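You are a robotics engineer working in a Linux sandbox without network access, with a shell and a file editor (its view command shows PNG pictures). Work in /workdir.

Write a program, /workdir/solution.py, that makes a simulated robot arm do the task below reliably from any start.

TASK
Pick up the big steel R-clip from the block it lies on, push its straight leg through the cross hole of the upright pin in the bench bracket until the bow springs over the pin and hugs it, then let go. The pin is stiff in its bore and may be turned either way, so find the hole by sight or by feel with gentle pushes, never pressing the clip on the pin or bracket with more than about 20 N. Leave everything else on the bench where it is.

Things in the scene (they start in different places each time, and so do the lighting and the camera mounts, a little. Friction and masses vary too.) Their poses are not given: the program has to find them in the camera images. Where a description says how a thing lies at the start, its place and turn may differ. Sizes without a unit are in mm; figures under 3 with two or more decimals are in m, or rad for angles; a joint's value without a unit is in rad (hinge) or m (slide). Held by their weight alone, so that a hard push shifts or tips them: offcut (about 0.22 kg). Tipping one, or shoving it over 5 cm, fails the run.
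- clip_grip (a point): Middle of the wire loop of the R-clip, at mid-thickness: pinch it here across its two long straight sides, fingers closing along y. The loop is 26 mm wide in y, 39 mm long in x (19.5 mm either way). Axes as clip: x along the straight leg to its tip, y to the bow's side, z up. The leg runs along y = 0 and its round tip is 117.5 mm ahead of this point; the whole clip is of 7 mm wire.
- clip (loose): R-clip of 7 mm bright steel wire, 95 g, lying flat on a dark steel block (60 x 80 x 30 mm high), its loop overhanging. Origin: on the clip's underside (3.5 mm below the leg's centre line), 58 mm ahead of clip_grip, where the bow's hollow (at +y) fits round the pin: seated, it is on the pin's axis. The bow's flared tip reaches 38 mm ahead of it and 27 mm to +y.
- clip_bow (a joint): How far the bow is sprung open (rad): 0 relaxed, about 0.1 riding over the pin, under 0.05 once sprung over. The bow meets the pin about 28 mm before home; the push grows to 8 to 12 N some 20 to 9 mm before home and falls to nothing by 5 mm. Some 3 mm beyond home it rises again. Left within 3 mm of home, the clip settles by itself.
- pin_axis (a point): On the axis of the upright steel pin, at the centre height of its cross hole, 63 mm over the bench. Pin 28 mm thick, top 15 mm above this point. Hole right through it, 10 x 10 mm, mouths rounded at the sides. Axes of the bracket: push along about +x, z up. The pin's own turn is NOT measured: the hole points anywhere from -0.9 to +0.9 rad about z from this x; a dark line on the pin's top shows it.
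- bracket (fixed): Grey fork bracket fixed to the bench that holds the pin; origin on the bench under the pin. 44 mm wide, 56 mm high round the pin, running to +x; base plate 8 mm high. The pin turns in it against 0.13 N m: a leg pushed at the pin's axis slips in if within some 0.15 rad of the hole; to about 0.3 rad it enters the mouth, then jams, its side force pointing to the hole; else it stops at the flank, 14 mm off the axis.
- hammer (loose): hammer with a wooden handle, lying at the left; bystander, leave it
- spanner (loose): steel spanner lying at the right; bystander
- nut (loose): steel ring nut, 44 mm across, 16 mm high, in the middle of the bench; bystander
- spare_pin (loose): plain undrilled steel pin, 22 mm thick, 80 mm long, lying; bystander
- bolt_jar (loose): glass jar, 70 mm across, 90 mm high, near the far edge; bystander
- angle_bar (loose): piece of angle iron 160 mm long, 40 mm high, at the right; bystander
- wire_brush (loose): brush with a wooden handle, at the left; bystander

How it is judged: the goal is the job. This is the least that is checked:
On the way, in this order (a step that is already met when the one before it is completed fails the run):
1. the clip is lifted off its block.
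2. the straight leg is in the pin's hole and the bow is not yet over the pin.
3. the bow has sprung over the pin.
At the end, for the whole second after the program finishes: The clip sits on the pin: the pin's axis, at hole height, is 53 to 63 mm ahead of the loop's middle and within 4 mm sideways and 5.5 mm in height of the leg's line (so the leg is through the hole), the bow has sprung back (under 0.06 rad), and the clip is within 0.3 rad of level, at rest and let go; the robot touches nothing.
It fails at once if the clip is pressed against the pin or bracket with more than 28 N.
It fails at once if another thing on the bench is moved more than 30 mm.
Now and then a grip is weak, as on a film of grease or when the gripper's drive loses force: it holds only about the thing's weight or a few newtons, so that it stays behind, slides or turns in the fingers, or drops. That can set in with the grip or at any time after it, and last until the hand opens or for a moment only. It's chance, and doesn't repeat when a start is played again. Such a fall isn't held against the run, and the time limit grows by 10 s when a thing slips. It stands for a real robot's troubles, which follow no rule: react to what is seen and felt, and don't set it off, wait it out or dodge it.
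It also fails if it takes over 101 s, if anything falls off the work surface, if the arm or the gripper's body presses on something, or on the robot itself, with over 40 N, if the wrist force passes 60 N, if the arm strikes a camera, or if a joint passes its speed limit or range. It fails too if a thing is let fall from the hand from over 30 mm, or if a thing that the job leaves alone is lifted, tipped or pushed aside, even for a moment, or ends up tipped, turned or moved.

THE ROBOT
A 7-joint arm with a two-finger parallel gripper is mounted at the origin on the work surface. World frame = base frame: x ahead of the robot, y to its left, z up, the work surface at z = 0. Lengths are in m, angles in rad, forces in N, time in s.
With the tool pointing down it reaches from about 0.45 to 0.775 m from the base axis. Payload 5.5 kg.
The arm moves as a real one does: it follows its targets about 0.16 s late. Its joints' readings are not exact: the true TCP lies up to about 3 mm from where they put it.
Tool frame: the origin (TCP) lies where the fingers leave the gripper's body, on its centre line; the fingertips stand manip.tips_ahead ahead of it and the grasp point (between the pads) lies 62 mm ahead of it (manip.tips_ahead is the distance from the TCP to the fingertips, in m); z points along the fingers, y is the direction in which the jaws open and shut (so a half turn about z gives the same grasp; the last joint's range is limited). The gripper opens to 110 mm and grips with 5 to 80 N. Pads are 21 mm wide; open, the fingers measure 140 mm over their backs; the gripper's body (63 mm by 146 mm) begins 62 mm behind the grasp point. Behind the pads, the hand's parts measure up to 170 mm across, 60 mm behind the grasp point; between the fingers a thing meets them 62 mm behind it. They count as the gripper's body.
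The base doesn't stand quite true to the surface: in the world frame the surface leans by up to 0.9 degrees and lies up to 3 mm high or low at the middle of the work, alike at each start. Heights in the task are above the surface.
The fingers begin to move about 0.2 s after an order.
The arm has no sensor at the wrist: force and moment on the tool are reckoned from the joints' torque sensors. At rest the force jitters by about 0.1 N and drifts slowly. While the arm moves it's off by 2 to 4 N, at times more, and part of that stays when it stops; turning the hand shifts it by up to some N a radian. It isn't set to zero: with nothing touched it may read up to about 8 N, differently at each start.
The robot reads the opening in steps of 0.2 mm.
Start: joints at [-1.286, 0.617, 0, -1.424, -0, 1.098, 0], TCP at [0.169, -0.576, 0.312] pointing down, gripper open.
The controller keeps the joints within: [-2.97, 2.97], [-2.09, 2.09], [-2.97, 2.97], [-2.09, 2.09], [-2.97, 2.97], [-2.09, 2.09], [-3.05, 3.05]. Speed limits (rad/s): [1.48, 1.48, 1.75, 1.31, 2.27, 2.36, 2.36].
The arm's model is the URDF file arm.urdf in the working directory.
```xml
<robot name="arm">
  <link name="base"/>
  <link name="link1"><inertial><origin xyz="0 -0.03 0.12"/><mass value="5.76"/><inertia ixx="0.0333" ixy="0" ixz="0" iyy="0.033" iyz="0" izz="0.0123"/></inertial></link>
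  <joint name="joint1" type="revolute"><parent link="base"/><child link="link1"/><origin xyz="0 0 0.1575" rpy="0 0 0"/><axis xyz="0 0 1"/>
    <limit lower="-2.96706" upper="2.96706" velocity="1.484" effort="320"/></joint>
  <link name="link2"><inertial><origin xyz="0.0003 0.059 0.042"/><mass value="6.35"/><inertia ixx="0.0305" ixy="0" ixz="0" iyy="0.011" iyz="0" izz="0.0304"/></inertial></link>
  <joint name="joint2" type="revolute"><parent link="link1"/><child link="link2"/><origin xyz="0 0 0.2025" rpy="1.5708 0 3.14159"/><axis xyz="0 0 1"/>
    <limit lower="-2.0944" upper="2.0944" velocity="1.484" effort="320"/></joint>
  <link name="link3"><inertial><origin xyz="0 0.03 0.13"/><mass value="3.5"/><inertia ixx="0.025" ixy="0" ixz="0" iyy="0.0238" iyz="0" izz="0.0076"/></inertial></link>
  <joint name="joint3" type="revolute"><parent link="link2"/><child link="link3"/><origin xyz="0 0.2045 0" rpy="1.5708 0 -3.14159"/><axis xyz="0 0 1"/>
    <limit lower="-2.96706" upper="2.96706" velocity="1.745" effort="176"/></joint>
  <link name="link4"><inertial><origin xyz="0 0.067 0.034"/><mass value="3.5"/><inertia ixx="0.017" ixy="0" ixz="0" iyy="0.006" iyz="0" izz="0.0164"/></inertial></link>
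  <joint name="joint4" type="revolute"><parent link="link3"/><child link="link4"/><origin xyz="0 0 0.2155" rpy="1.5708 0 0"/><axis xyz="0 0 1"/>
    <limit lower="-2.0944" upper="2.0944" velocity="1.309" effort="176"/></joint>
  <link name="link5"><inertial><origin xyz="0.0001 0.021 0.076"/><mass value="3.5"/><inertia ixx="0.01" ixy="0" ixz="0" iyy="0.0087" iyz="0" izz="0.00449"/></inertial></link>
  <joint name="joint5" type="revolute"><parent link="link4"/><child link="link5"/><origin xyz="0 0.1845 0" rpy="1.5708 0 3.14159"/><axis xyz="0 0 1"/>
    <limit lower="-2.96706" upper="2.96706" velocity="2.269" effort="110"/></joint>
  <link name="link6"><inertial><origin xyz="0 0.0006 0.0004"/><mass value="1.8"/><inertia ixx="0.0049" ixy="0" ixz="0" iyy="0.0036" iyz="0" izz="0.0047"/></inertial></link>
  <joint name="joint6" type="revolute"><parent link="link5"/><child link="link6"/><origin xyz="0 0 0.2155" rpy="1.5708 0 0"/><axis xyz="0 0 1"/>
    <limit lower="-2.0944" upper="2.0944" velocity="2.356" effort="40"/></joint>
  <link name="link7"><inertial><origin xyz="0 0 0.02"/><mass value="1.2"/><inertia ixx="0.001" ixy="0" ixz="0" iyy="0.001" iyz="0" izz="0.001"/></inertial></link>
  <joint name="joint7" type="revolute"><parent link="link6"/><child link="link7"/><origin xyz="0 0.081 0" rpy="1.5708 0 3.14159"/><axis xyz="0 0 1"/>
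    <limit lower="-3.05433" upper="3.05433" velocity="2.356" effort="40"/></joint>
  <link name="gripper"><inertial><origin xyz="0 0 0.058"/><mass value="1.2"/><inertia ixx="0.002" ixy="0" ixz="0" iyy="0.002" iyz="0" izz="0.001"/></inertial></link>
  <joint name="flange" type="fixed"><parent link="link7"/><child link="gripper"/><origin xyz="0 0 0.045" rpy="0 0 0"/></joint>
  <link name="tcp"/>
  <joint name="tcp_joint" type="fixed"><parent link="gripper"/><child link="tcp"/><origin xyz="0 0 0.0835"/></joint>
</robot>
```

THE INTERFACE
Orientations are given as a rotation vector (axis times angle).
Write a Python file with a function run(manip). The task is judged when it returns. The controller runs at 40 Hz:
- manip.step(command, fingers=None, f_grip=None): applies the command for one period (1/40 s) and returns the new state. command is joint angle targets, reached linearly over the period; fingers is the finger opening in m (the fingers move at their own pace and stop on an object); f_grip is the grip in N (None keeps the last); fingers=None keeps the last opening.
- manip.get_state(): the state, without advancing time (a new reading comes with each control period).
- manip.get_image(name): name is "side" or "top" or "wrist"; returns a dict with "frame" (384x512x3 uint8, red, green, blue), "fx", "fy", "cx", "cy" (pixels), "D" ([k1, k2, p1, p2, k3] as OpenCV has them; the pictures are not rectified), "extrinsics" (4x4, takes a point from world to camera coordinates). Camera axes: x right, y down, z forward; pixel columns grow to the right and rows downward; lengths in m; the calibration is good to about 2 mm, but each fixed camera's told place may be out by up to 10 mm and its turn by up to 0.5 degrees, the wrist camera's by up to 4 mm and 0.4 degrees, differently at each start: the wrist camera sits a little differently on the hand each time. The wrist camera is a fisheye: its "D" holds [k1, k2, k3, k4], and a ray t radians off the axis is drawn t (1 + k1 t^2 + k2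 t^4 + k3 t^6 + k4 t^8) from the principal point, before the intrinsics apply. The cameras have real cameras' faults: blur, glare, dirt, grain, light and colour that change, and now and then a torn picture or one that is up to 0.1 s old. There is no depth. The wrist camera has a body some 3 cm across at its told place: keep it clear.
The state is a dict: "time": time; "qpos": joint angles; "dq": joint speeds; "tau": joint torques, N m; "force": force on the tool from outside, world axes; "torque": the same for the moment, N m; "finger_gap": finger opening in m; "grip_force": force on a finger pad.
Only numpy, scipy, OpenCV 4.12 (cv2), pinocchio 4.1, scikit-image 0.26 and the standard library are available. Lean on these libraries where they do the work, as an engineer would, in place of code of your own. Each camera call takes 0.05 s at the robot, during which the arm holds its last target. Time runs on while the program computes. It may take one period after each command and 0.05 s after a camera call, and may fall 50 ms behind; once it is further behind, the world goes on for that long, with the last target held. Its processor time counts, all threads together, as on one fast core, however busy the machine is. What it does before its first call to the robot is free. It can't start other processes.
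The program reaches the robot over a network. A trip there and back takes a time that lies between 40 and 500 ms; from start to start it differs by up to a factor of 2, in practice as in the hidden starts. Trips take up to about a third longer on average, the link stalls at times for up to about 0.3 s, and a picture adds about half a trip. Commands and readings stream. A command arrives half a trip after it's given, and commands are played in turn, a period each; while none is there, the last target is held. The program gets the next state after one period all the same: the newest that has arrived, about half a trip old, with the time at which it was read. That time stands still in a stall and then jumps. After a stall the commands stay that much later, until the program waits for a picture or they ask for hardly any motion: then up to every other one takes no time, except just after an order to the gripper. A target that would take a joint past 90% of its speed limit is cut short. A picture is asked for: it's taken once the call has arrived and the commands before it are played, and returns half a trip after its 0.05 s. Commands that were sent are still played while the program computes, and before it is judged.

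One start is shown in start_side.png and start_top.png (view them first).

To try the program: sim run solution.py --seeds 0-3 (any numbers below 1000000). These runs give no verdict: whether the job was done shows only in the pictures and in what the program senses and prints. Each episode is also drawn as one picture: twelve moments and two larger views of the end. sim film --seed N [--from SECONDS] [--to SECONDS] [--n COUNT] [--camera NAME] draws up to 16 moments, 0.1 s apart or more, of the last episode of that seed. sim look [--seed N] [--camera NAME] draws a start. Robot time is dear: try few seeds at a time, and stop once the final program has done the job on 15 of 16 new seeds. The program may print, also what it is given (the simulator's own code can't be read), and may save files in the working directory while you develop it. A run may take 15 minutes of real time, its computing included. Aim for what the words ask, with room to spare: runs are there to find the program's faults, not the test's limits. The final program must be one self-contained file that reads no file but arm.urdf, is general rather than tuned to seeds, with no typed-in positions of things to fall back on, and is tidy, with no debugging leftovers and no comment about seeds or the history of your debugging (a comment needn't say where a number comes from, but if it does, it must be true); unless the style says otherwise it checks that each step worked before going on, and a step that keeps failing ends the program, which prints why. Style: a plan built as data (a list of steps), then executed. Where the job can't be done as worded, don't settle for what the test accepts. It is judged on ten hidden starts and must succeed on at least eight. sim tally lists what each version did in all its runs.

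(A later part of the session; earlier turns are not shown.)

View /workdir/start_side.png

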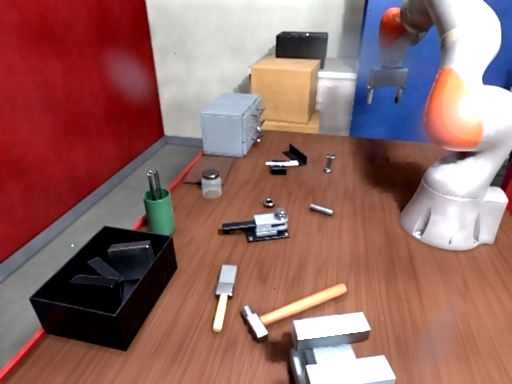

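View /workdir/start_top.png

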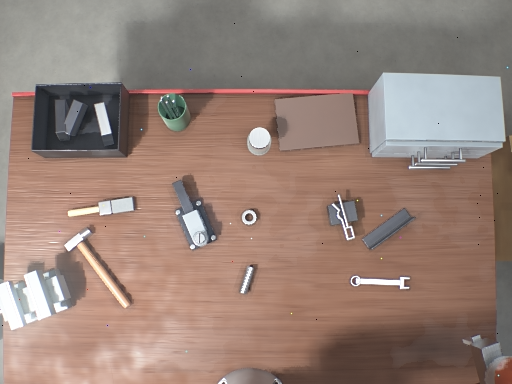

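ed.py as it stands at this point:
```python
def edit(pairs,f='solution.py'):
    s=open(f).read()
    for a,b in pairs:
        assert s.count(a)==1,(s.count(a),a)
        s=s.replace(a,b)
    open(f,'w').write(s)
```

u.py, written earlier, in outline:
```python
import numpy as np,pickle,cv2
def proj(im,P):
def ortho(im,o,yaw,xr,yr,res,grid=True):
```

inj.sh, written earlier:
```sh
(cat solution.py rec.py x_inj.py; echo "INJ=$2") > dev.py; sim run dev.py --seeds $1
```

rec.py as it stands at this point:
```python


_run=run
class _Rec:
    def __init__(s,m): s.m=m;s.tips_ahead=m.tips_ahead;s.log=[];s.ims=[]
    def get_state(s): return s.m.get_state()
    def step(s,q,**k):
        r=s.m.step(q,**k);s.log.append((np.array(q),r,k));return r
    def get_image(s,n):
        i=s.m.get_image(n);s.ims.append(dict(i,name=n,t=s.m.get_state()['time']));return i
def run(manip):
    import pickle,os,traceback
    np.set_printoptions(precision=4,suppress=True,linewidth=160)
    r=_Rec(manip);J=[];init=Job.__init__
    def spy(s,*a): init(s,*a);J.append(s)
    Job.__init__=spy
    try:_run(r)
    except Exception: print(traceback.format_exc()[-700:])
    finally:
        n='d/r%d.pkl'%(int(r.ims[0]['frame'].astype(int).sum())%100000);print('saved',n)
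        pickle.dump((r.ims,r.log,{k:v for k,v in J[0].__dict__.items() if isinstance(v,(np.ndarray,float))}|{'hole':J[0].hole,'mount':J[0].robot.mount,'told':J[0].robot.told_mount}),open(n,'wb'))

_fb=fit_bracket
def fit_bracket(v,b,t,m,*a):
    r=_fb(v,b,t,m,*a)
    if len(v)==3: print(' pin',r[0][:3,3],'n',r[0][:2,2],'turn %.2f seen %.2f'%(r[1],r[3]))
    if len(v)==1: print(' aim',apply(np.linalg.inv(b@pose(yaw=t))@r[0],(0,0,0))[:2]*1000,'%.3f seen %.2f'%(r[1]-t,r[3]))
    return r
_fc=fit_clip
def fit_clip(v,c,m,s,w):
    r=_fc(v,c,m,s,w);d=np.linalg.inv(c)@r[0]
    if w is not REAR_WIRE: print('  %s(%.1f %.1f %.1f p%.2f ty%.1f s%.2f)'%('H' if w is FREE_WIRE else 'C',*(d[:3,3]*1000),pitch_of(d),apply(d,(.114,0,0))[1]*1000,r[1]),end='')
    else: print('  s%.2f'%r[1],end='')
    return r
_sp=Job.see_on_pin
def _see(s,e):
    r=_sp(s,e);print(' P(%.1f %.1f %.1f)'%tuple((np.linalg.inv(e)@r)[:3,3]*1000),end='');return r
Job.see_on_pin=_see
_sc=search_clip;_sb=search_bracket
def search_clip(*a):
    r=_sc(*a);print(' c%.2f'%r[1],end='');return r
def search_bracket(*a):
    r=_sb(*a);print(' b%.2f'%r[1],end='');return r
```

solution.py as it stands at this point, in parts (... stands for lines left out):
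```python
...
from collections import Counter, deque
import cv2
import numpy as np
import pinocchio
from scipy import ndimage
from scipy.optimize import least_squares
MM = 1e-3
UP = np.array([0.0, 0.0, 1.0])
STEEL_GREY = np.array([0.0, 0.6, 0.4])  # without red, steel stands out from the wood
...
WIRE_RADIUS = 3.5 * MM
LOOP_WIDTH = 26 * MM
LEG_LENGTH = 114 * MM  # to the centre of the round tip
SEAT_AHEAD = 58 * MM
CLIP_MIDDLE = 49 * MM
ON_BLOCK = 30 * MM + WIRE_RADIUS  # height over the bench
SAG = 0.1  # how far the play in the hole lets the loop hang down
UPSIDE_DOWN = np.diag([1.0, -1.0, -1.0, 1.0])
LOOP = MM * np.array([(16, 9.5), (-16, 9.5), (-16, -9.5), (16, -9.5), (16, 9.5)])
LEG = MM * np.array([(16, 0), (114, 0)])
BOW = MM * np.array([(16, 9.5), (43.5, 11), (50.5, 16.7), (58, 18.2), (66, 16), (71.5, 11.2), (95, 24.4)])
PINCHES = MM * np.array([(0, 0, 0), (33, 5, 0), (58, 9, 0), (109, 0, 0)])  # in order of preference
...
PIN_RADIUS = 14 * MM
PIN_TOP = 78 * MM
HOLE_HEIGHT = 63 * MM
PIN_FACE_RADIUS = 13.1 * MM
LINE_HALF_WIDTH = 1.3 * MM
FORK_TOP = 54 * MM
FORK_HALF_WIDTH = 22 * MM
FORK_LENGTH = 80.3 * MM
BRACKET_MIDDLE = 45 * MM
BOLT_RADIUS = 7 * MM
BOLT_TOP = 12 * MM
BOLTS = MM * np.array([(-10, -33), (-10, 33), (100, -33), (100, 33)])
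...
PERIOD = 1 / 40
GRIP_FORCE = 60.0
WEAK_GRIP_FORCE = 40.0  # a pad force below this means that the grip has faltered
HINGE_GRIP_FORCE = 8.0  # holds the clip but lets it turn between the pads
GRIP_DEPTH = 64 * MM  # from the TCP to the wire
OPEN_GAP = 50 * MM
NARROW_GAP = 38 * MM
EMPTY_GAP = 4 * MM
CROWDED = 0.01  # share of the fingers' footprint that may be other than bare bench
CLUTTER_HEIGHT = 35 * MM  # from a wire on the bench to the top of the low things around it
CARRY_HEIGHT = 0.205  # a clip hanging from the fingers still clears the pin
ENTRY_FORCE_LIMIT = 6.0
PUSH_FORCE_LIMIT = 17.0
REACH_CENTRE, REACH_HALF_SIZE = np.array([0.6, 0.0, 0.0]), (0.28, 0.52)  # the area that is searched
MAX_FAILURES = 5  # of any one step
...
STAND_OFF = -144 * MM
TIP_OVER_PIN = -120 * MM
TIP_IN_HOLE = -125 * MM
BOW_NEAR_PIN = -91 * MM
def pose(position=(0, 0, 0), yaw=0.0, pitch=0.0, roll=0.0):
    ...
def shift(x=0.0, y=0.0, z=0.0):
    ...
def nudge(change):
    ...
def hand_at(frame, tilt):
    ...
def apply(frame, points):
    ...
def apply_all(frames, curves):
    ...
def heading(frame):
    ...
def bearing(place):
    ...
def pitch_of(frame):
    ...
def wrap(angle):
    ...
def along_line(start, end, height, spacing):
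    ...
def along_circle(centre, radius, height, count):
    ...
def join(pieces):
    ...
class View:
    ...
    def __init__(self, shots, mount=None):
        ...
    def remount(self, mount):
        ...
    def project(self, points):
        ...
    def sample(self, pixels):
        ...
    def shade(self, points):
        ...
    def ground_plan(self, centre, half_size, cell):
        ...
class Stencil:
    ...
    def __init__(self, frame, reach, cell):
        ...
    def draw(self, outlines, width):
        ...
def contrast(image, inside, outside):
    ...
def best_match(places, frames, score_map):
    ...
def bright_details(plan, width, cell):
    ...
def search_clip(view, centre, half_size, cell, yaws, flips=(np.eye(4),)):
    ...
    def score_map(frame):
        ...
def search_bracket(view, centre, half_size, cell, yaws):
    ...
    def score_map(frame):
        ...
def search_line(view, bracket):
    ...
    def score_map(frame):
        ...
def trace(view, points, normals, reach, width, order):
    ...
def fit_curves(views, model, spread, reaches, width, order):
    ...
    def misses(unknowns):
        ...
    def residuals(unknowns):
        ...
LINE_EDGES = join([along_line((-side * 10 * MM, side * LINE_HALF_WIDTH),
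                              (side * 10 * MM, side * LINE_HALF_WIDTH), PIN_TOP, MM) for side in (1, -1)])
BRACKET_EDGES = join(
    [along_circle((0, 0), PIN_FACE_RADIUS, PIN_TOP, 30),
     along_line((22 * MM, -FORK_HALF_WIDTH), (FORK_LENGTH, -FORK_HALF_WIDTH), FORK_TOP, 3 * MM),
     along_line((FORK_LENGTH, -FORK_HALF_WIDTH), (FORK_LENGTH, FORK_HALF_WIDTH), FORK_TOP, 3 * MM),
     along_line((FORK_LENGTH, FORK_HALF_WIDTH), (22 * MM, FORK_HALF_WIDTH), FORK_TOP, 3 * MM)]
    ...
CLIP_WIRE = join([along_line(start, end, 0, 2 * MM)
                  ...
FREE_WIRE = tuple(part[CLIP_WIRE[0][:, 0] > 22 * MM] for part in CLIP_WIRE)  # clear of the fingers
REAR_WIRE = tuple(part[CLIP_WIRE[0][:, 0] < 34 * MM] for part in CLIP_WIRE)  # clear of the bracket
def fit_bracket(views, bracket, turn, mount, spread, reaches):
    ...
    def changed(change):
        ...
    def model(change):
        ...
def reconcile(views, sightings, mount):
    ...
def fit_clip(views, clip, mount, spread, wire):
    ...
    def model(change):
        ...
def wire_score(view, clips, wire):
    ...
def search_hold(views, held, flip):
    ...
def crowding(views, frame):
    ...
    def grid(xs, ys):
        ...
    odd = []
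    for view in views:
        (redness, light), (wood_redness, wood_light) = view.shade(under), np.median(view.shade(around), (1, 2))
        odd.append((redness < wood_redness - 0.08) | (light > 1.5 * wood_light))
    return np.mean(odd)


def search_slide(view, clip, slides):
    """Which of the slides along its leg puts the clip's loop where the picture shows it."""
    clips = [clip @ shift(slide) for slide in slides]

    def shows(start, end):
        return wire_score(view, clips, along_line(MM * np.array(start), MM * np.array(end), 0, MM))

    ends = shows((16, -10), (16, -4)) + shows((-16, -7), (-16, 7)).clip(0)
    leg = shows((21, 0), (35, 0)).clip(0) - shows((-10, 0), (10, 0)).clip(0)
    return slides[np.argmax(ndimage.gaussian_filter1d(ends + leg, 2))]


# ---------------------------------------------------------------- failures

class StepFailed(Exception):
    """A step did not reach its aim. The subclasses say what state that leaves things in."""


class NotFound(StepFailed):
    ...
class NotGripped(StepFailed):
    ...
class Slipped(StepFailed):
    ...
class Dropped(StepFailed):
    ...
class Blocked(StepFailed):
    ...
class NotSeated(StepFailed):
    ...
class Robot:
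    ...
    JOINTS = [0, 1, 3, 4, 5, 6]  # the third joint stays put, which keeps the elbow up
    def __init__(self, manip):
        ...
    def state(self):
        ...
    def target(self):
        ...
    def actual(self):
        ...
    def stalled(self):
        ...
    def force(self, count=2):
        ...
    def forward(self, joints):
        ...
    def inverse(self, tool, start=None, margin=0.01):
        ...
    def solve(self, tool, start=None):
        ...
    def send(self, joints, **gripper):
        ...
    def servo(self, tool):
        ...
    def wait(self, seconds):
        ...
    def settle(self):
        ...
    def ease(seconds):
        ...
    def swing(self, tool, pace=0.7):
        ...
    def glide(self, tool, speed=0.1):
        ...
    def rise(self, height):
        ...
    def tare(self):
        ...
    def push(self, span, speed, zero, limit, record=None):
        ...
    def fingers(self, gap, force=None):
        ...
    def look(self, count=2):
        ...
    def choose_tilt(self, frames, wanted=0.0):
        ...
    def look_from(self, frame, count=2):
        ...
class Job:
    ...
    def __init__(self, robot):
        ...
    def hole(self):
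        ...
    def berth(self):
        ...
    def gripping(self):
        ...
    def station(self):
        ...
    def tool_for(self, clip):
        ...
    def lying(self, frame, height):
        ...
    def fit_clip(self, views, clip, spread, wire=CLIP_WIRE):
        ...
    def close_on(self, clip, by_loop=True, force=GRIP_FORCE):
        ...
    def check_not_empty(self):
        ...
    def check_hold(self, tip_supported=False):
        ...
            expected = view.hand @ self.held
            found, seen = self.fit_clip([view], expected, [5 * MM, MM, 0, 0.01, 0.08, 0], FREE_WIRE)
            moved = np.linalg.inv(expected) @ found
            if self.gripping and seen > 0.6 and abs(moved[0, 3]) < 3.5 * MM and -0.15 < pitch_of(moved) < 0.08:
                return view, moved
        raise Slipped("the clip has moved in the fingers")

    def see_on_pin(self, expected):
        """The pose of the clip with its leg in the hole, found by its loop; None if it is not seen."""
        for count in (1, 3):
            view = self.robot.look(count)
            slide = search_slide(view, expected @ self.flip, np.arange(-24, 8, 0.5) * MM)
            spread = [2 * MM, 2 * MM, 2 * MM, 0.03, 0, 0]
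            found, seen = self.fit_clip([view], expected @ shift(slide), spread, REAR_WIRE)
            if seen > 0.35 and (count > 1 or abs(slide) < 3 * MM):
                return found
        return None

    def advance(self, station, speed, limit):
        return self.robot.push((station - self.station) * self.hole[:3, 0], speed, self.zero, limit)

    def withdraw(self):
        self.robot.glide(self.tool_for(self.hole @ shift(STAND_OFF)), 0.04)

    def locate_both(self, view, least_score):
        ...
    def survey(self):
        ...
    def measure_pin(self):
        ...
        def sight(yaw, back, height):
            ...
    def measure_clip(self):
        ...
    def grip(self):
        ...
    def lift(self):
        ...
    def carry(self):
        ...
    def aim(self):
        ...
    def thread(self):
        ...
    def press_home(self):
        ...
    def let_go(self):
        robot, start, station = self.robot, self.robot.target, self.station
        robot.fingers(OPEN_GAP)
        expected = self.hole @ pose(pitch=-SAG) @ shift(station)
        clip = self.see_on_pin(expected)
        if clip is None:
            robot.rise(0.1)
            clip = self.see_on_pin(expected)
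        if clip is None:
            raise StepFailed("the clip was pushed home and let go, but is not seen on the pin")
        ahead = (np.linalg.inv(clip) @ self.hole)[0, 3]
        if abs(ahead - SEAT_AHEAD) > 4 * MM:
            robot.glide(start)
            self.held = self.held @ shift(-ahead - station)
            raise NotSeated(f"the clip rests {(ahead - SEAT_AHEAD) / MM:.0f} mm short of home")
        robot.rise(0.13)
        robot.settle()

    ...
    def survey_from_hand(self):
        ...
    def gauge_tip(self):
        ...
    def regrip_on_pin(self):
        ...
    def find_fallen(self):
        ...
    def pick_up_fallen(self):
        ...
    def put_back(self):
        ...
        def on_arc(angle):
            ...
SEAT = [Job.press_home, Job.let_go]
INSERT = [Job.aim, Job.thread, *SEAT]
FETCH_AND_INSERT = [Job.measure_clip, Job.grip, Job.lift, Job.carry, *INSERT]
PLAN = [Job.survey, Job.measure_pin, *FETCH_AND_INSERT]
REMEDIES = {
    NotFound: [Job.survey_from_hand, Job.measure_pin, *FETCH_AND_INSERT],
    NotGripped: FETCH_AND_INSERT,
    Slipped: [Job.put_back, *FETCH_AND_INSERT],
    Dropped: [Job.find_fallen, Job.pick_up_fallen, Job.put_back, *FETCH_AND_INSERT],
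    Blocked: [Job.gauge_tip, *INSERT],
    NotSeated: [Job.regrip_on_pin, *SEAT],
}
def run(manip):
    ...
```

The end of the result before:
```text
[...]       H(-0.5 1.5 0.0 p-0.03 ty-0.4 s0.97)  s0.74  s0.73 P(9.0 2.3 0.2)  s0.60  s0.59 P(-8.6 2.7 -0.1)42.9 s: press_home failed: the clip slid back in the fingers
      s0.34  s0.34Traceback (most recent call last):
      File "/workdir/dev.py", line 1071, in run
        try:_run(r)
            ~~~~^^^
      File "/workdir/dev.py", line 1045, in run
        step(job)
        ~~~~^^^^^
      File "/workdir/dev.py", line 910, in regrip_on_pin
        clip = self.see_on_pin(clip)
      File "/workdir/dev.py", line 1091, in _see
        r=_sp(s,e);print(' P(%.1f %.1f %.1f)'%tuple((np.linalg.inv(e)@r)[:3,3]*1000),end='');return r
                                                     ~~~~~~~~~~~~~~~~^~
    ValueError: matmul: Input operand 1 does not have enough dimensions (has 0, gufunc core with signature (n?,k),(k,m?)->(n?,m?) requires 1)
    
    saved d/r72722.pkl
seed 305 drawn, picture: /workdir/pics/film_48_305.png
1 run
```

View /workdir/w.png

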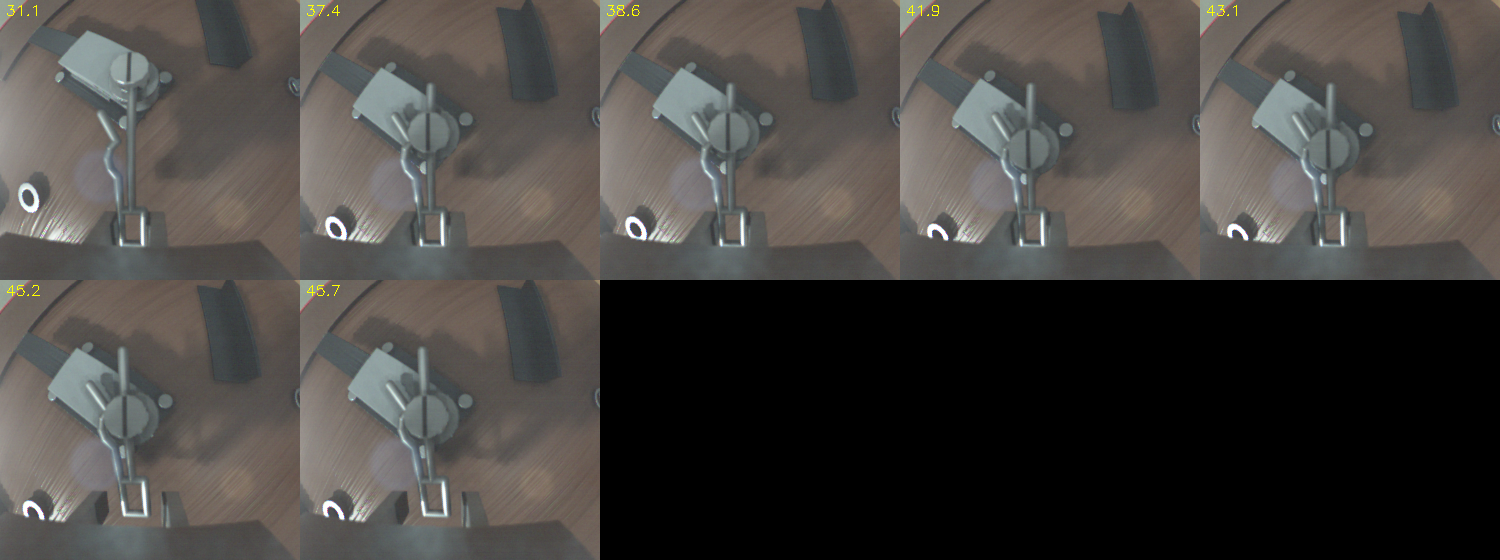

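```bash
cd /workdir; cp solution.py old.py; python - <<'E'
from ed import edit
s=open('solution.py').read()
a=s.index("def search_slide(");b=s.index("# ---------------------------------------------------------------- failures")
s=s[:a]+'''def search_on_pin(view, clip, pin_ahead, flip):
    """The pose of a clip that has slid along the hole and swivelled in it, and a score up to 1.

    It weighs where the rigid parts of the wire must show against where there must be none.
    """
    tip = LEG_LENGTH / MM
    marks = [((-12, -9.5), (12, -9.5), 1), ((-12, 9.5), (30, 10), 1), ((21, 0), (33, 0), 1),
             ((-16, -6), (-16, 6), 1), ((16, -11), (16, -4), 1), ((tip - 12, 0), (tip + 1, 0), 2),
             ((tip + 5, 0), (tip + 18, 0), -2), ((21, -9.5), (33, -9.5), -1), ((-10, 0), (10, 0), -1)]
    clips = [clip @ pose((pin_ahead, side, 0), yaw) @ shift(slide - pin_ahead) @ flip
             for slide in np.arange(-24, 19) * MM for side in MM * np.array([-1.5, 0, 1.5])
             for yaw in np.arange(-4, 5) * 0.025]
    scores = sum(vote * wire_score(view, clips, along_line(*(MM * np.array(ends)), 0, 1.5 * MM)).clip(0)
                 for *ends, vote in marks)
    return clips[scores.argmax()] @ flip, scores.max() / sum(max(vote, 0) for *_, vote in marks)


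'''+s[b:]
open('solution.py','w').write(s)
E
cat > t7.py <<'E'
from u import *
from solution import *
import glob,time,sys
rng=np.random.default_rng(0);out=[]
for f in sorted(glob.glob('d/r*.pkl')):
    ims,log,J=pickle.load(open(f,'rb'))
    if 'held' not in J or f[3:-4] in('24213','58260'): continue
    H=J['hole'];Hi=np.linalg.inv(H);F=J.get('flip',np.eye(4));ts=np.array([l[1]['time'] for l in log]);row=[];tl=0
    held=J['held'] if '72722' not in f else J['held']@shift(.0086)
    for i in ims:
        if i['name']!='wrist' or i['t']<ts[-1]-10 or i['t']-tl<.7: continue
        tl=i['t'];v=View([i],J['told']).remount(J['mount']);c=v.hand@held;p=(Hi@c)[:3,3]
        if not(-.08<p[0]<-.05 and abs(p[2])<.012): continue
        op=log[min(len(ts)-1,np.searchsorted(ts,i['t']))][1]['finger_gap']>.04
        if op: c=H@pose(pitch=-SAG/2)@shift(-.058);p[0]=-.058
        d=rng.uniform(-8,8)*MM;t=time.time();r,s=search_on_pin(v,c@shift(d),-p[0]-d,F);t=time.time()-t
        e=np.linalg.inv(c)@r;row.append('%s%5.1f/%.2f'%('o' if op else ' ',e[0,3]*1000,s))
        if op:
            I=cv2.resize(i['frame'][60:260,180:290,::-1],None,fx=2,fy=2,interpolation=2)
            for q in (v.project(apply(r@F,CLIP_WIRE[0][::2]))-[180,60]+.5)*2-.5: cv2.circle(I,tuple(q.round().astype(int)),1,(0,0,255),-1)
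            out.append(I)
    i=[i for i in ims if i['name']=='wrist' and i['t']<13];i=min(i,key=lambda i:np.linalg.norm((Hi@View([i],J['told']).hand@held)[:3,3]-[-.13,0,.057]))
    print(f,*row,' empty %.2f'%search_on_pin(View([i],J['told']).remount(J['mount']),H@shift(-.07),.07,F)[1])
print(t)
while len(out)%7: out.append(out[0]*0)
cv2.imwrite('w.png',np.vstack([np.hstack(out[k:k+7]) for k in range(0,len(out),7)]))
E
python t7.py
```

View /workdir/w.png

```text
d/r10142.pkl    0.3/0.47    0.4/0.49    0.7/0.51 o  1.4/0.43  empty 0.02
d/r19427.pkl   -2.0/0.55   -1.4/0.51   -1.3/0.54 o  2.8/0.60  empty 0.05
d/r21326.pkl   -1.3/0.43   -0.0/0.48    1.1/0.47 o  2.1/0.49  empty 0.02
d/r22947.pkl    0.7/0.56    1.5/0.56    1.7/0.55 o  2.9/0.71  empty 0.04
d/r31732.pkl   -1.2/0.50   -1.3/0.47   -1.2/0.48 o  3.8/0.44  empty 0.05
d/r40364.pkl   -1.5/0.36   -1.0/0.35   -0.3/0.36 o  2.4/0.30  empty 0.03
d/r40962.pkl   -0.2/0.48    0.2/0.49   -0.0/0.48 o-14.9/0.25 o-15.7/0.25  empty 0.02
d/r47126.pkl   -0.6/0.59   -1.0/0.70   -0.8/0.71 o  1.2/0.75  empty 0.07
d/r57009.pkl   -0.5/0.39    0.4/0.48   -0.0/0.54 o  3.8/0.65  empty 0.05
d/r60308.pkl    1.2/0.51   -3.0/0.46   -2.2/0.46 o  0.2/0.51  empty 0.10
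d/r61750.pkl    1.2/0.49    0.6/0.58    0.5/0.60 o  4.3/0.66  empty 0.05
d/r62272.pkl    1.3/0.73    1.7/0.81    1.0/0.82 o  5.4/0.79 o  5.3/0.79  empty 0.05
d/r63771.pkl    1.6/0.73  empty 0.02
d/r71242.pkl   -0.1/0.46  empty 0.02
d/r72722.pkl   -1.0/0.48   -0.0/0.48   -0.6/0.59   -0.6/0.59 o -3.7/0.58  empty 0.06
d/r7750.pkl   -0.3/0.42   -0.3/0.41   -0.1/0.39 o  1.5/0.38  empty 0.04
d/r77778.pkl    1.2/0.38    1.5/0.45    1.3/0.40 o  3.8/0.48  empty 0.02
d/r78965.pkl    0.8/0.59    1.2/0.58    1.1/0.58 o  3.9/0.68  empty 0.06
d/r86626.pkl   -0.3/0.45    0.1/0.45   -0.1/0.48 o  2.1/0.49  empty 0.02
d/r8938.pkl   -1.7/0.77   -1.0/0.79   -1.2/0.79 o  1.9/0.82  empty 0.03
d/r98320.pkl   -2.1/0.64    0.2/0.69   -1.6/0.72 o  1.1/0.78  empty 0.13
d/r99792.pkl   -1.0/0.47   -0.5/0.47   -0.4/0.50 o  2.7/0.37  empty 0.03
0.08675432205200195
```

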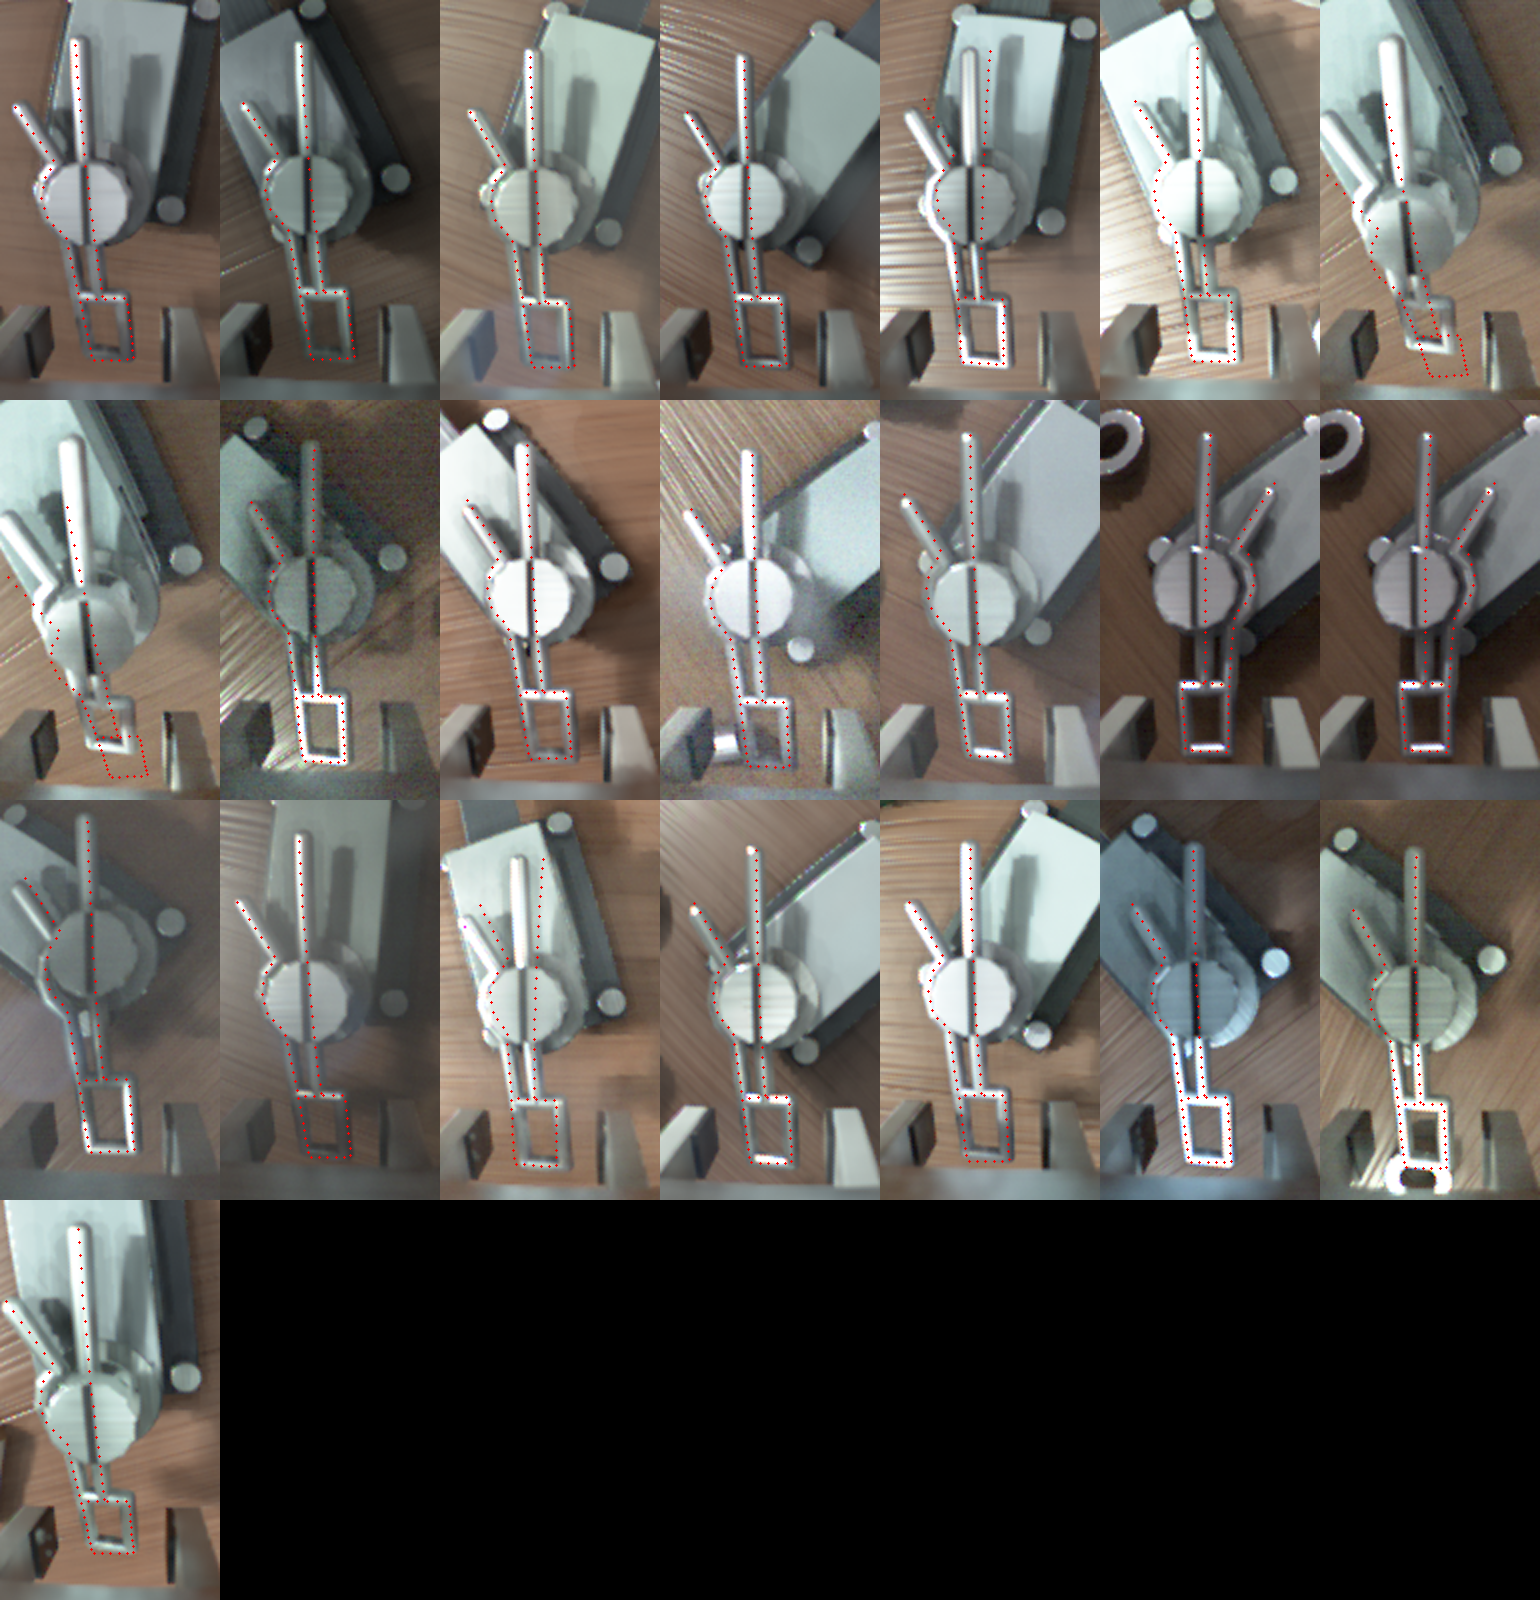

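```bash
cd /workdir; python - <<'E'
from ed import edit
s=open('solution.py').read()
a=s.index("    def see_on_pin(");b=s.index("    def advance(")
s=s[:a]+'''    def see_on_pin(self, expected):
        """The pose of the clip with its leg in the hole, or None. A surprise is given a second look."""
        pin_ahead = (np.linalg.inv(expected) @ self.hole)[0, 3]
        for count in (1, 3):
            found, score = search_on_pin(self.robot.look(count), expected, pin_ahead, self.flip)
            seen = score > 0.17
            if seen and abs((np.linalg.inv(expected) @ found)[0, 3]) < 3.5 * MM:
                break
        return found if seen else None

'''+s[b:]
open('solution.py','w').write(s)
edit([('''    clips = [clip @ pose((pin_ahead, side, 0), yaw) @ shift(slide - pin_ahead) @ flip
             for slide in np.arange(-24, 19) * MM for side in MM * np.array([-1.5, 0, 1.5])
             for yaw in np.arange(-4, 5) * 0.025]
''','''    moves = np.array([(slide * MM, side * MM, yaw) for slide in range(-24, 19) for side in (-1.5, 0, 1.5)
                      for yaw in np.arange(-4, 5) * 0.025])
    clips = [clip @ pose((pin_ahead, side, 0), yaw) @ shift(slide - pin_ahead) @ flip for slide, side, yaw in moves]
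'''),
('''    return clips[scores.argmax()] @ flip, scores.max() / sum''','''    best = np.argmax(scores - np.abs(moves) @ (20.0, 0.0, 2.0))  # small moves are the likelier
    return clips[best] @ flip, scores[best] / sum'''),
('''f"the clip rests {(ahead - SEAT_AHEAD) / MM:.0f} mm short of home"''','''f"the clip rests {abs(ahead - SEAT_AHEAD) / MM:.0f} mm from home"'''),
])
edit([("r=_sp(s,e);print(","r=_sp(s,e)\n    if r is None: print(' P none');return r\n    print(")],'rec.py')
E
sed -i 's#SAG/2#SAG#' t7.py; python t7.py | sed 's/\(d.r[0-9]*\).pkl/\1/'; awk 'length>115' solution.py
```

```text
d/r10142    0.3/0.47    0.4/0.49    0.7/0.51 o  0.3/0.45  empty 0.00
d/r19427   -1.0/0.55   -1.4/0.51   -1.3/0.54 o  1.7/0.67  empty 0.01
d/r21326   -1.3/0.43   -0.0/0.48    1.1/0.47 o  1.1/0.51  empty 0.00
d/r22947    1.7/0.55    1.5/0.56    1.7/0.55 o  1.9/0.78  empty 0.00
d/r31732   -1.2/0.50   -1.3/0.47   -1.2/0.48 o  0.9/0.52  empty 0.03
d/r40364   -1.5/0.36   -1.0/0.35   -0.3/0.36 o  0.4/0.35  empty 0.03
d/r40962   -0.2/0.48    0.2/0.49   -0.0/0.48 o  2.7/0.36 o  3.0/0.35  empty 0.01
d/r47126   -0.6/0.59   -1.0/0.70   -0.8/0.71 o -0.8/0.80  empty 0.01
d/r57009   -0.5/0.39    0.4/0.48   -0.0/0.54 o  1.8/0.72  empty 0.02
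d/r60308    1.2/0.51   -2.0/0.46   -2.2/0.46 o -0.8/0.57  empty 0.10
d/r61750    0.2/0.48    1.6/0.58    0.5/0.60 o  2.3/0.75  empty 0.00
d/r62272    1.3/0.73    0.7/0.81    1.0/0.82 o  4.4/0.85 o  4.3/0.85  empty 0.00
d/r63771    1.6/0.73  empty 0.00
d/r71242   -0.2/0.46  empty 0.00
d/r72722    0.0/0.48   -0.0/0.48   -0.6/0.59   -0.6/0.59 o -5.7/0.59  empty 0.05
d/r7750   -0.3/0.42   -0.3/0.41   -0.1/0.39 o  0.5/0.38  empty 0.00
d/r77778    1.2/0.38    1.5/0.45    1.3/0.40 o  1.8/0.51  empty 0.01
d/r78965    0.8/0.59    1.2/0.58    1.1/0.58 o  1.9/0.75  empty 0.00
d/r86626   -0.3/0.45    0.1/0.45   -0.2/0.47 o  2.1/0.55  empty 0.00
d/r8938   -0.7/0.77   -1.0/0.79   -1.2/0.79 o -0.1/0.85  empty 0.00
d/r98320   -2.1/0.64    0.2/0.69   -1.6/0.72 o -0.9/0.82  empty 0.13
d/r99792   -0.0/0.47   -0.5/0.47   -0.4/0.50 o  1.7/0.51  empty 0.00
0.07377076148986816
    clips = [clip @ pose((pin_ahead, side, 0), yaw) @ shift(slide - pin_ahead) @ flip for slide, side, yaw in moves]
```

```bash
cd /workdir; python - <<'E'
from ed import edit
edit([("@ flip for slide, side, yaw in moves]","@ flip\n             for slide, side, yaw in moves]"),
("if abs(ahead - SEAT_AHEAD) > 4 * MM:","if not -5 * MM < ahead - SEAT_AHEAD < 3 * MM:")])
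E
sh inj.sh 305 "('press_home',0,99,dict(fingers=.02592,f_grip=5.))"
```

```text
seed 305: ran (55.55 s, 1.48 s of it while the program computed)
  peaks (forces smoothed over 0.04 s; joint_speed as a share of its limit): {'wrist_N': 7.62, 'joint_speed': 0.69}
  printed:
     b0.66 c0.83 b0.75 b0.73 pin [ 0.5429 -0.1924  0.0029] n [0.002  0.0027] turn -0.89 seen 0.90
     c0.90  C(0.6 -0.6 0.0 p-0.00 ty-0.5 s0.99)  C(-0.1 0.0 -0.1 p-0.00 ty0.1 s0.98)  H(-0.1 1.4 0.0 p0.00 ty0.3 s1.00)  H(-0.1 1.8 0.0 p0.00 ty0.6 s1.00)  H(-0.5 1.4 0.0 p0.00 ty0.5 s0.91)  H(-0.5 1.2 0.0 p-0.02 ty-0.2 s0.98)  H(-0.5 1.2 0.0 p-0.03 ty-0.7 s0.99) aim [-0.3683 -0.021 ] 0.002 seen 0.69
      H(-0.4 1.5 0.0 p-0.03 ty-0.3 s0.97) P(-1.0 1.5 -0.0) P(-5.0 1.5 -0.0)40.7 s: press_home failed: the clip slid back in the fingers
     P(-8.9 5.4 0.0) P(1.0 1.5 0.0) P(1.0 1.5 0.0) P(1.0 1.5 -0.0) P(-1.0 1.5 -0.0)54.1 s: the clip is seated on the pin and let go.
    saved d/r72722.pkl
seed 305 drawn, picture: /workdir/pics/film_49_305.png
1 run
```

```bash
cd /workdir; md5sum solution.py; sim run solution.py --seeds 400-407 | sed 's/(forces.*limit)//' | grep -v printed
```

```text
382b6c5f5adea8bf2c78642ae8100ceb  solution.py
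seed 400: ran (47.17 s, 0.87 s of it while the program computed)
  peaks : {'wrist_N': 8.59, 'joint_speed': 0.69}
    45.7 s: the clip is seated on the pin and let go.
seed 401: ran (46.05 s, 0.82 s of it while the program computed)
  peaks : {'wrist_N': 7.94, 'joint_speed': 0.69}
    44.6 s: the clip is seated on the pin and let go.
seed 402: ran (44.16 s, 0.8 s of it while the program computed)
  peaks : {'wrist_N': 8.98, 'joint_speed': 0.69}
    42.8 s: the clip is seated on the pin and let go.
seed 403: ran (45.16 s, 0.98 s of it while the program computed)
  peaks : {'wrist_N': 8.53, 'joint_speed': 0.69}
    43.8 s: the clip is seated on the pin and let go.
seed 404: ran (56.87 s, 0.95 s of it while the program computed)
  peaks : {'wrist_N': 8.46, 'joint_speed': 0.7}
    20.6 s: lift failed: the grip faltered
    55.5 s: the clip is seated on the pin and let go.
seed 405: ran (70.65 s, 0.98 s of it while the program computed)
  peaks : {'wrist_N': 9.34, 'joint_speed': 0.69}
    21.4 s: carry failed: the grip faltered
    69.3 s: the clip is seated on the pin and let go.
seed 406: ran (46.59 s, 0.84 s of it while the program computed)
  peaks : {'wrist_N': 8.3, 'joint_speed': 0.69}
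    45.2 s: the clip is seated on the pin and let go.
seed 407: ran (58.08 s, 0.94 s of it while the program computed)
  peaks : {'wrist_N': 8.4, 'joint_speed': 0.69}
    21.4 s: lift failed: the grip faltered
    56.7 s: the clip is seated on the pin and let go.
seed 400 drawn, picture: /workdir/pics/film_57_400.png
seed 401 drawn, picture: /workdir/pics/film_57_401.png
seed 402 drawn, picture: /workdir/pics/film_57_402.png
seed 403 drawn, picture: /workdir/pics/film_57_403.png
seed 404 drawn, picture: /workdir/pics/film_57_404.png
seed 405 drawn, picture: /workdir/pics/film_57_405.png
seed 406 drawn, picture: /workdir/pics/film_57_406.png
seed 407 drawn, picture: /workdir/pics/film_57_407.png
8 run
```

```bash
cd /workdir; sim run solution.py --seeds 408-415 | sed 's/(forces.*limit)//' | grep -v -e printed -e drawn; python - <<'E'
import cv2,glob,numpy as np
I=[cv2.imread(glob.glob(f'pics/film_*_{s}.png')[0]) for s in range(400,416)]
A=[cv2.putText(cv2.resize(i[790:950,210:370],None,fx=2.3,fy=2.3,interpolation=2),str(400+k),(5,20),0,.7,(0,255,255),2) for k,i in enumerate(I)]
cv2.imwrite('w.png',np.vstack([np.hstack(A[k:k+4]) for k in range(0,16,4)]))
B=[np.hstack([i[80:215,60:240],i[530:665,960:1140]]) for i in I]
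cv2.imwrite('m.png',np.vstack([np.hstack(B[k:k+4]) for k in range(0,16,4)]))
E
md5sum solution.py; sim tally | tail -8
```

View /workdir/w.png

View /workdir/m.png

```text
seed 408: ran (48.55 s, 0.88 s of it while the program computed)
  peaks : {'wrist_N': 8.26, 'joint_speed': 0.69}
    47.2 s: the clip is seated on the pin and let go.
seed 409: ran (45.59 s, 0.88 s of it while the program computed)
  peaks : {'wrist_N': 8.46, 'joint_speed': 0.7}
    44.2 s: the clip is seated on the pin and let go.
seed 410: ran (47.02 s, 0.92 s of it while the program computed)
  peaks : {'wrist_N': 7.45, 'joint_speed': 0.69}
    45.6 s: the clip is seated on the pin and let go.
seed 411: ran (54.6 s, 0.99 s of it while the program computed)
  peaks : {'wrist_N': 7.15, 'joint_speed': 0.69}
    44.5 s: let_go failed: the clip rests 5 mm from home
    53.2 s: the clip is seated on the pin and let go.
seed 412: ran (46.77 s, 0.74 s of it while the program computed)
  peaks : {'wrist_N': 8.73, 'joint_speed': 0.69}
    45.4 s: the clip is seated on the pin and let go.
seed 413: ran (45.89 s, 0.97 s of it while the program computed)
  peaks : {'wrist_N': 8.89, 'joint_speed': 0.7}
    44.5 s: the clip is seated on the pin and let go.
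seed 414: ran (49.01 s, 0.92 s of it while the program computed)
  peaks : {'wrist_N': 8.47, 'joint_speed': 0.69}
    47.6 s: the clip is seated on the pin and let go.
seed 415: ran (50.51 s, 0.92 s of it while the program computed)
  peaks : {'wrist_N': 8.14, 'joint_speed': 0.7}
    49.1 s: the clip is seated on the pin and let go.
8 run
382b6c5f5adea8bf2c78642ae8100ceb  solution.py
version 18, solution.py: 8 runs, on seeds 200-207; peak wrist force 18 N, highest fall 16 mm, largest shift of a thing to be left alone 6 mm
version 19, dev.py: 1 runs, on seeds 202; peak wrist force 9 N, highest fall 0 mm, largest shift of a thing to be left alone 0 mm
version 20, dev.py: 1 runs, on seeds 206; peak wrist force 8 N, highest fall 0 mm, largest shift of a thing to be left alone 0 mm
version 21, dev.py: 1 runs, on seeds 10; peak wrist force 26 N, highest fall 13 mm, largest shift of a thing to be left alone 0 mm
version 22, solution.py: 8 runs, on seeds 300-307; peak wrist force 9 N, highest fall 0 mm, largest shift of a thing to be left alone 0 mm
version 23, dev.py: 1 runs, on seeds 305; peak wrist force 8 N, highest fall 0 mm, largest shift of a thing to be left alone 0 mm
version 24, dev.py: 1 runs, on seeds 305; peak wrist force 8 N, highest fall 0 mm, largest shift of a thing to be left alone 0 mm
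version 25, solution.py as it stands: 16 runs, on seeds 400-415; peak wrist force 9 N, highest fall 2 mm, largest shift of a thing to be left alone 0 mm
```

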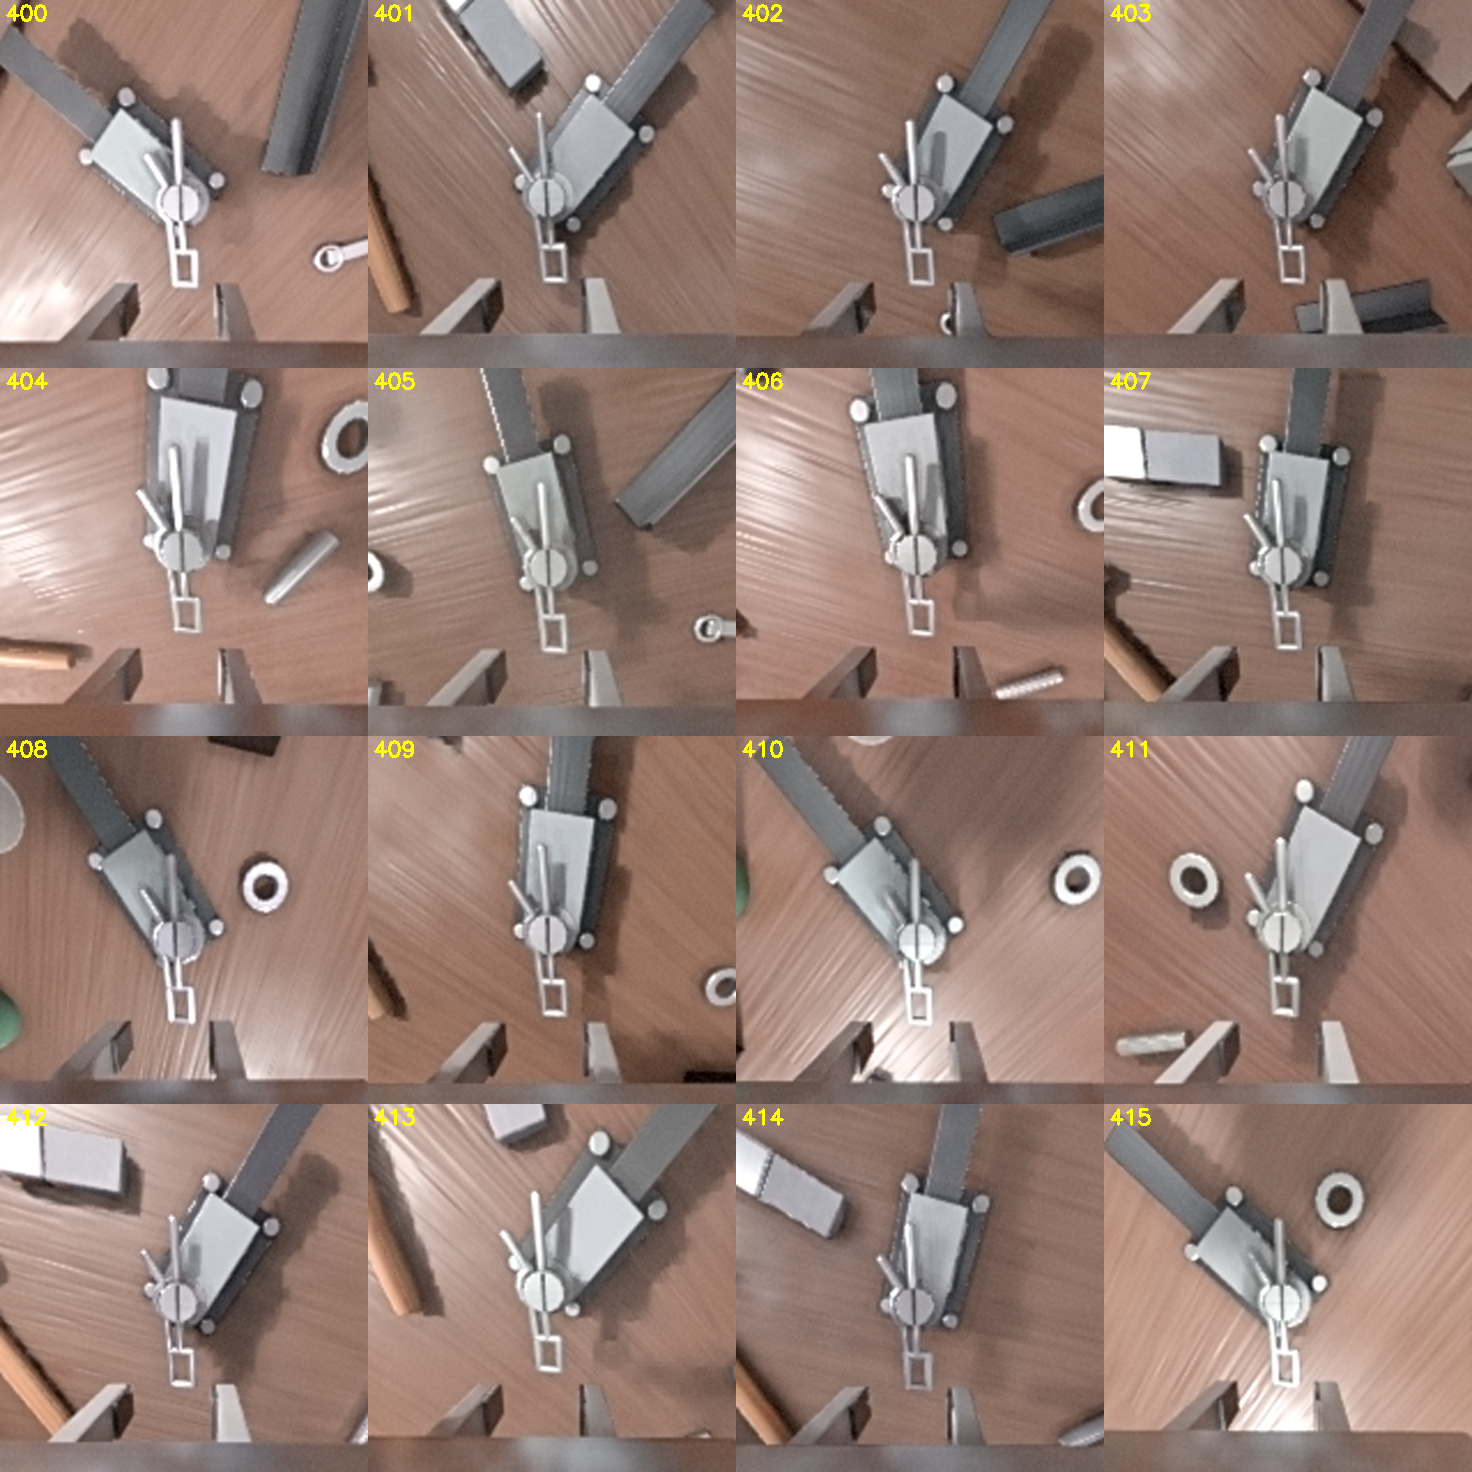

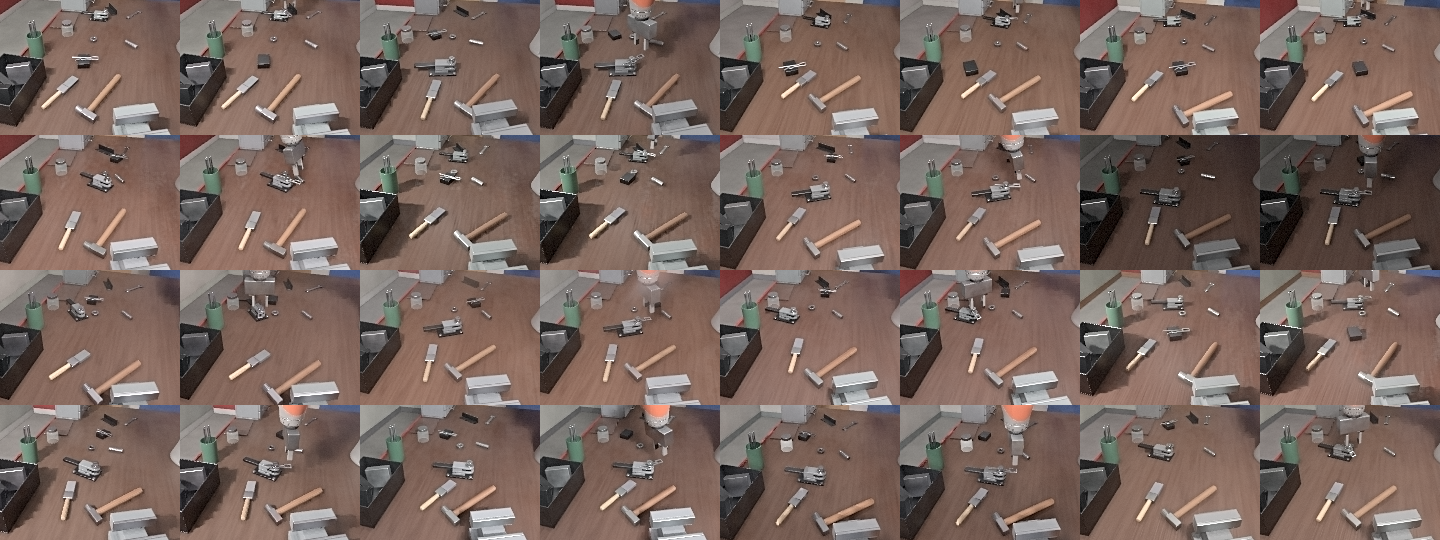

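```bash
cd /workdir; md5sum solution.py; grep -niE "seed|debug|pickle|open\(" solution.py; sim tally
```

```text
382b6c5f5adea8bf2c78642ae8100ceb  solution.py
versions 1-13: 17 runs
version 14, dev.py: 8 runs, on seeds 100-107; peak wrist force 9 N, highest fall 1 mm, largest shift of a thing to be left alone 0 mm
version 15, dev.py: 1 runs, on seeds 10; peak wrist force 28 N, highest fall 10 mm, largest shift of a thing to be left alone 0 mm
version 16, dev.py: 1 runs, on seeds 11; peak wrist force 10 N, highest fall 0 mm, largest shift of a thing to be left alone 0 mm
version 17, dev.py: 1 runs, on seeds 12; peak wrist force 12 N, highest fall 0 mm, largest shift of a thing to be left alone 0 mm
version 18, solution.py: 8 runs, on seeds 200-207; peak wrist force 18 N, highest fall 16 mm, largest shift of a thing to be left alone 6 mm
version 19, dev.py: 1 runs, on seeds 202; peak wrist force 9 N, highest fall 0 mm, largest shift of a thing to be left alone 0 mm
version 20, dev.py: 1 runs, on seeds 206; peak wrist force 8 N, highest fall 0 mm, largest shift of a thing to be left alone 0 mm
version 21, dev.py: 1 runs, on seeds 10; peak wrist force 26 N, highest fall 13 mm, largest shift of a thing to be left alone 0 mm
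version 22, solution.py: 8 runs, on seeds 300-307; peak wrist force 9 N, highest fall 0 mm, largest shift of a thing to be left alone 0 mm
version 23, dev.py: 1 runs, on seeds 305; peak wrist force 8 N, highest fall 0 mm, largest shift of a thing to be left alone 0 mm
version 24, dev.py: 1 runs, on seeds 305; peak wrist force 8 N, highest fall 0 mm, largest shift of a thing to be left alone 0 mm
version 25, solution.py as it stands: 16 runs, on seeds 400-415; peak wrist force 9 N, highest fall 2 mm, largest shift of a thing to be left alone 0 mm
```

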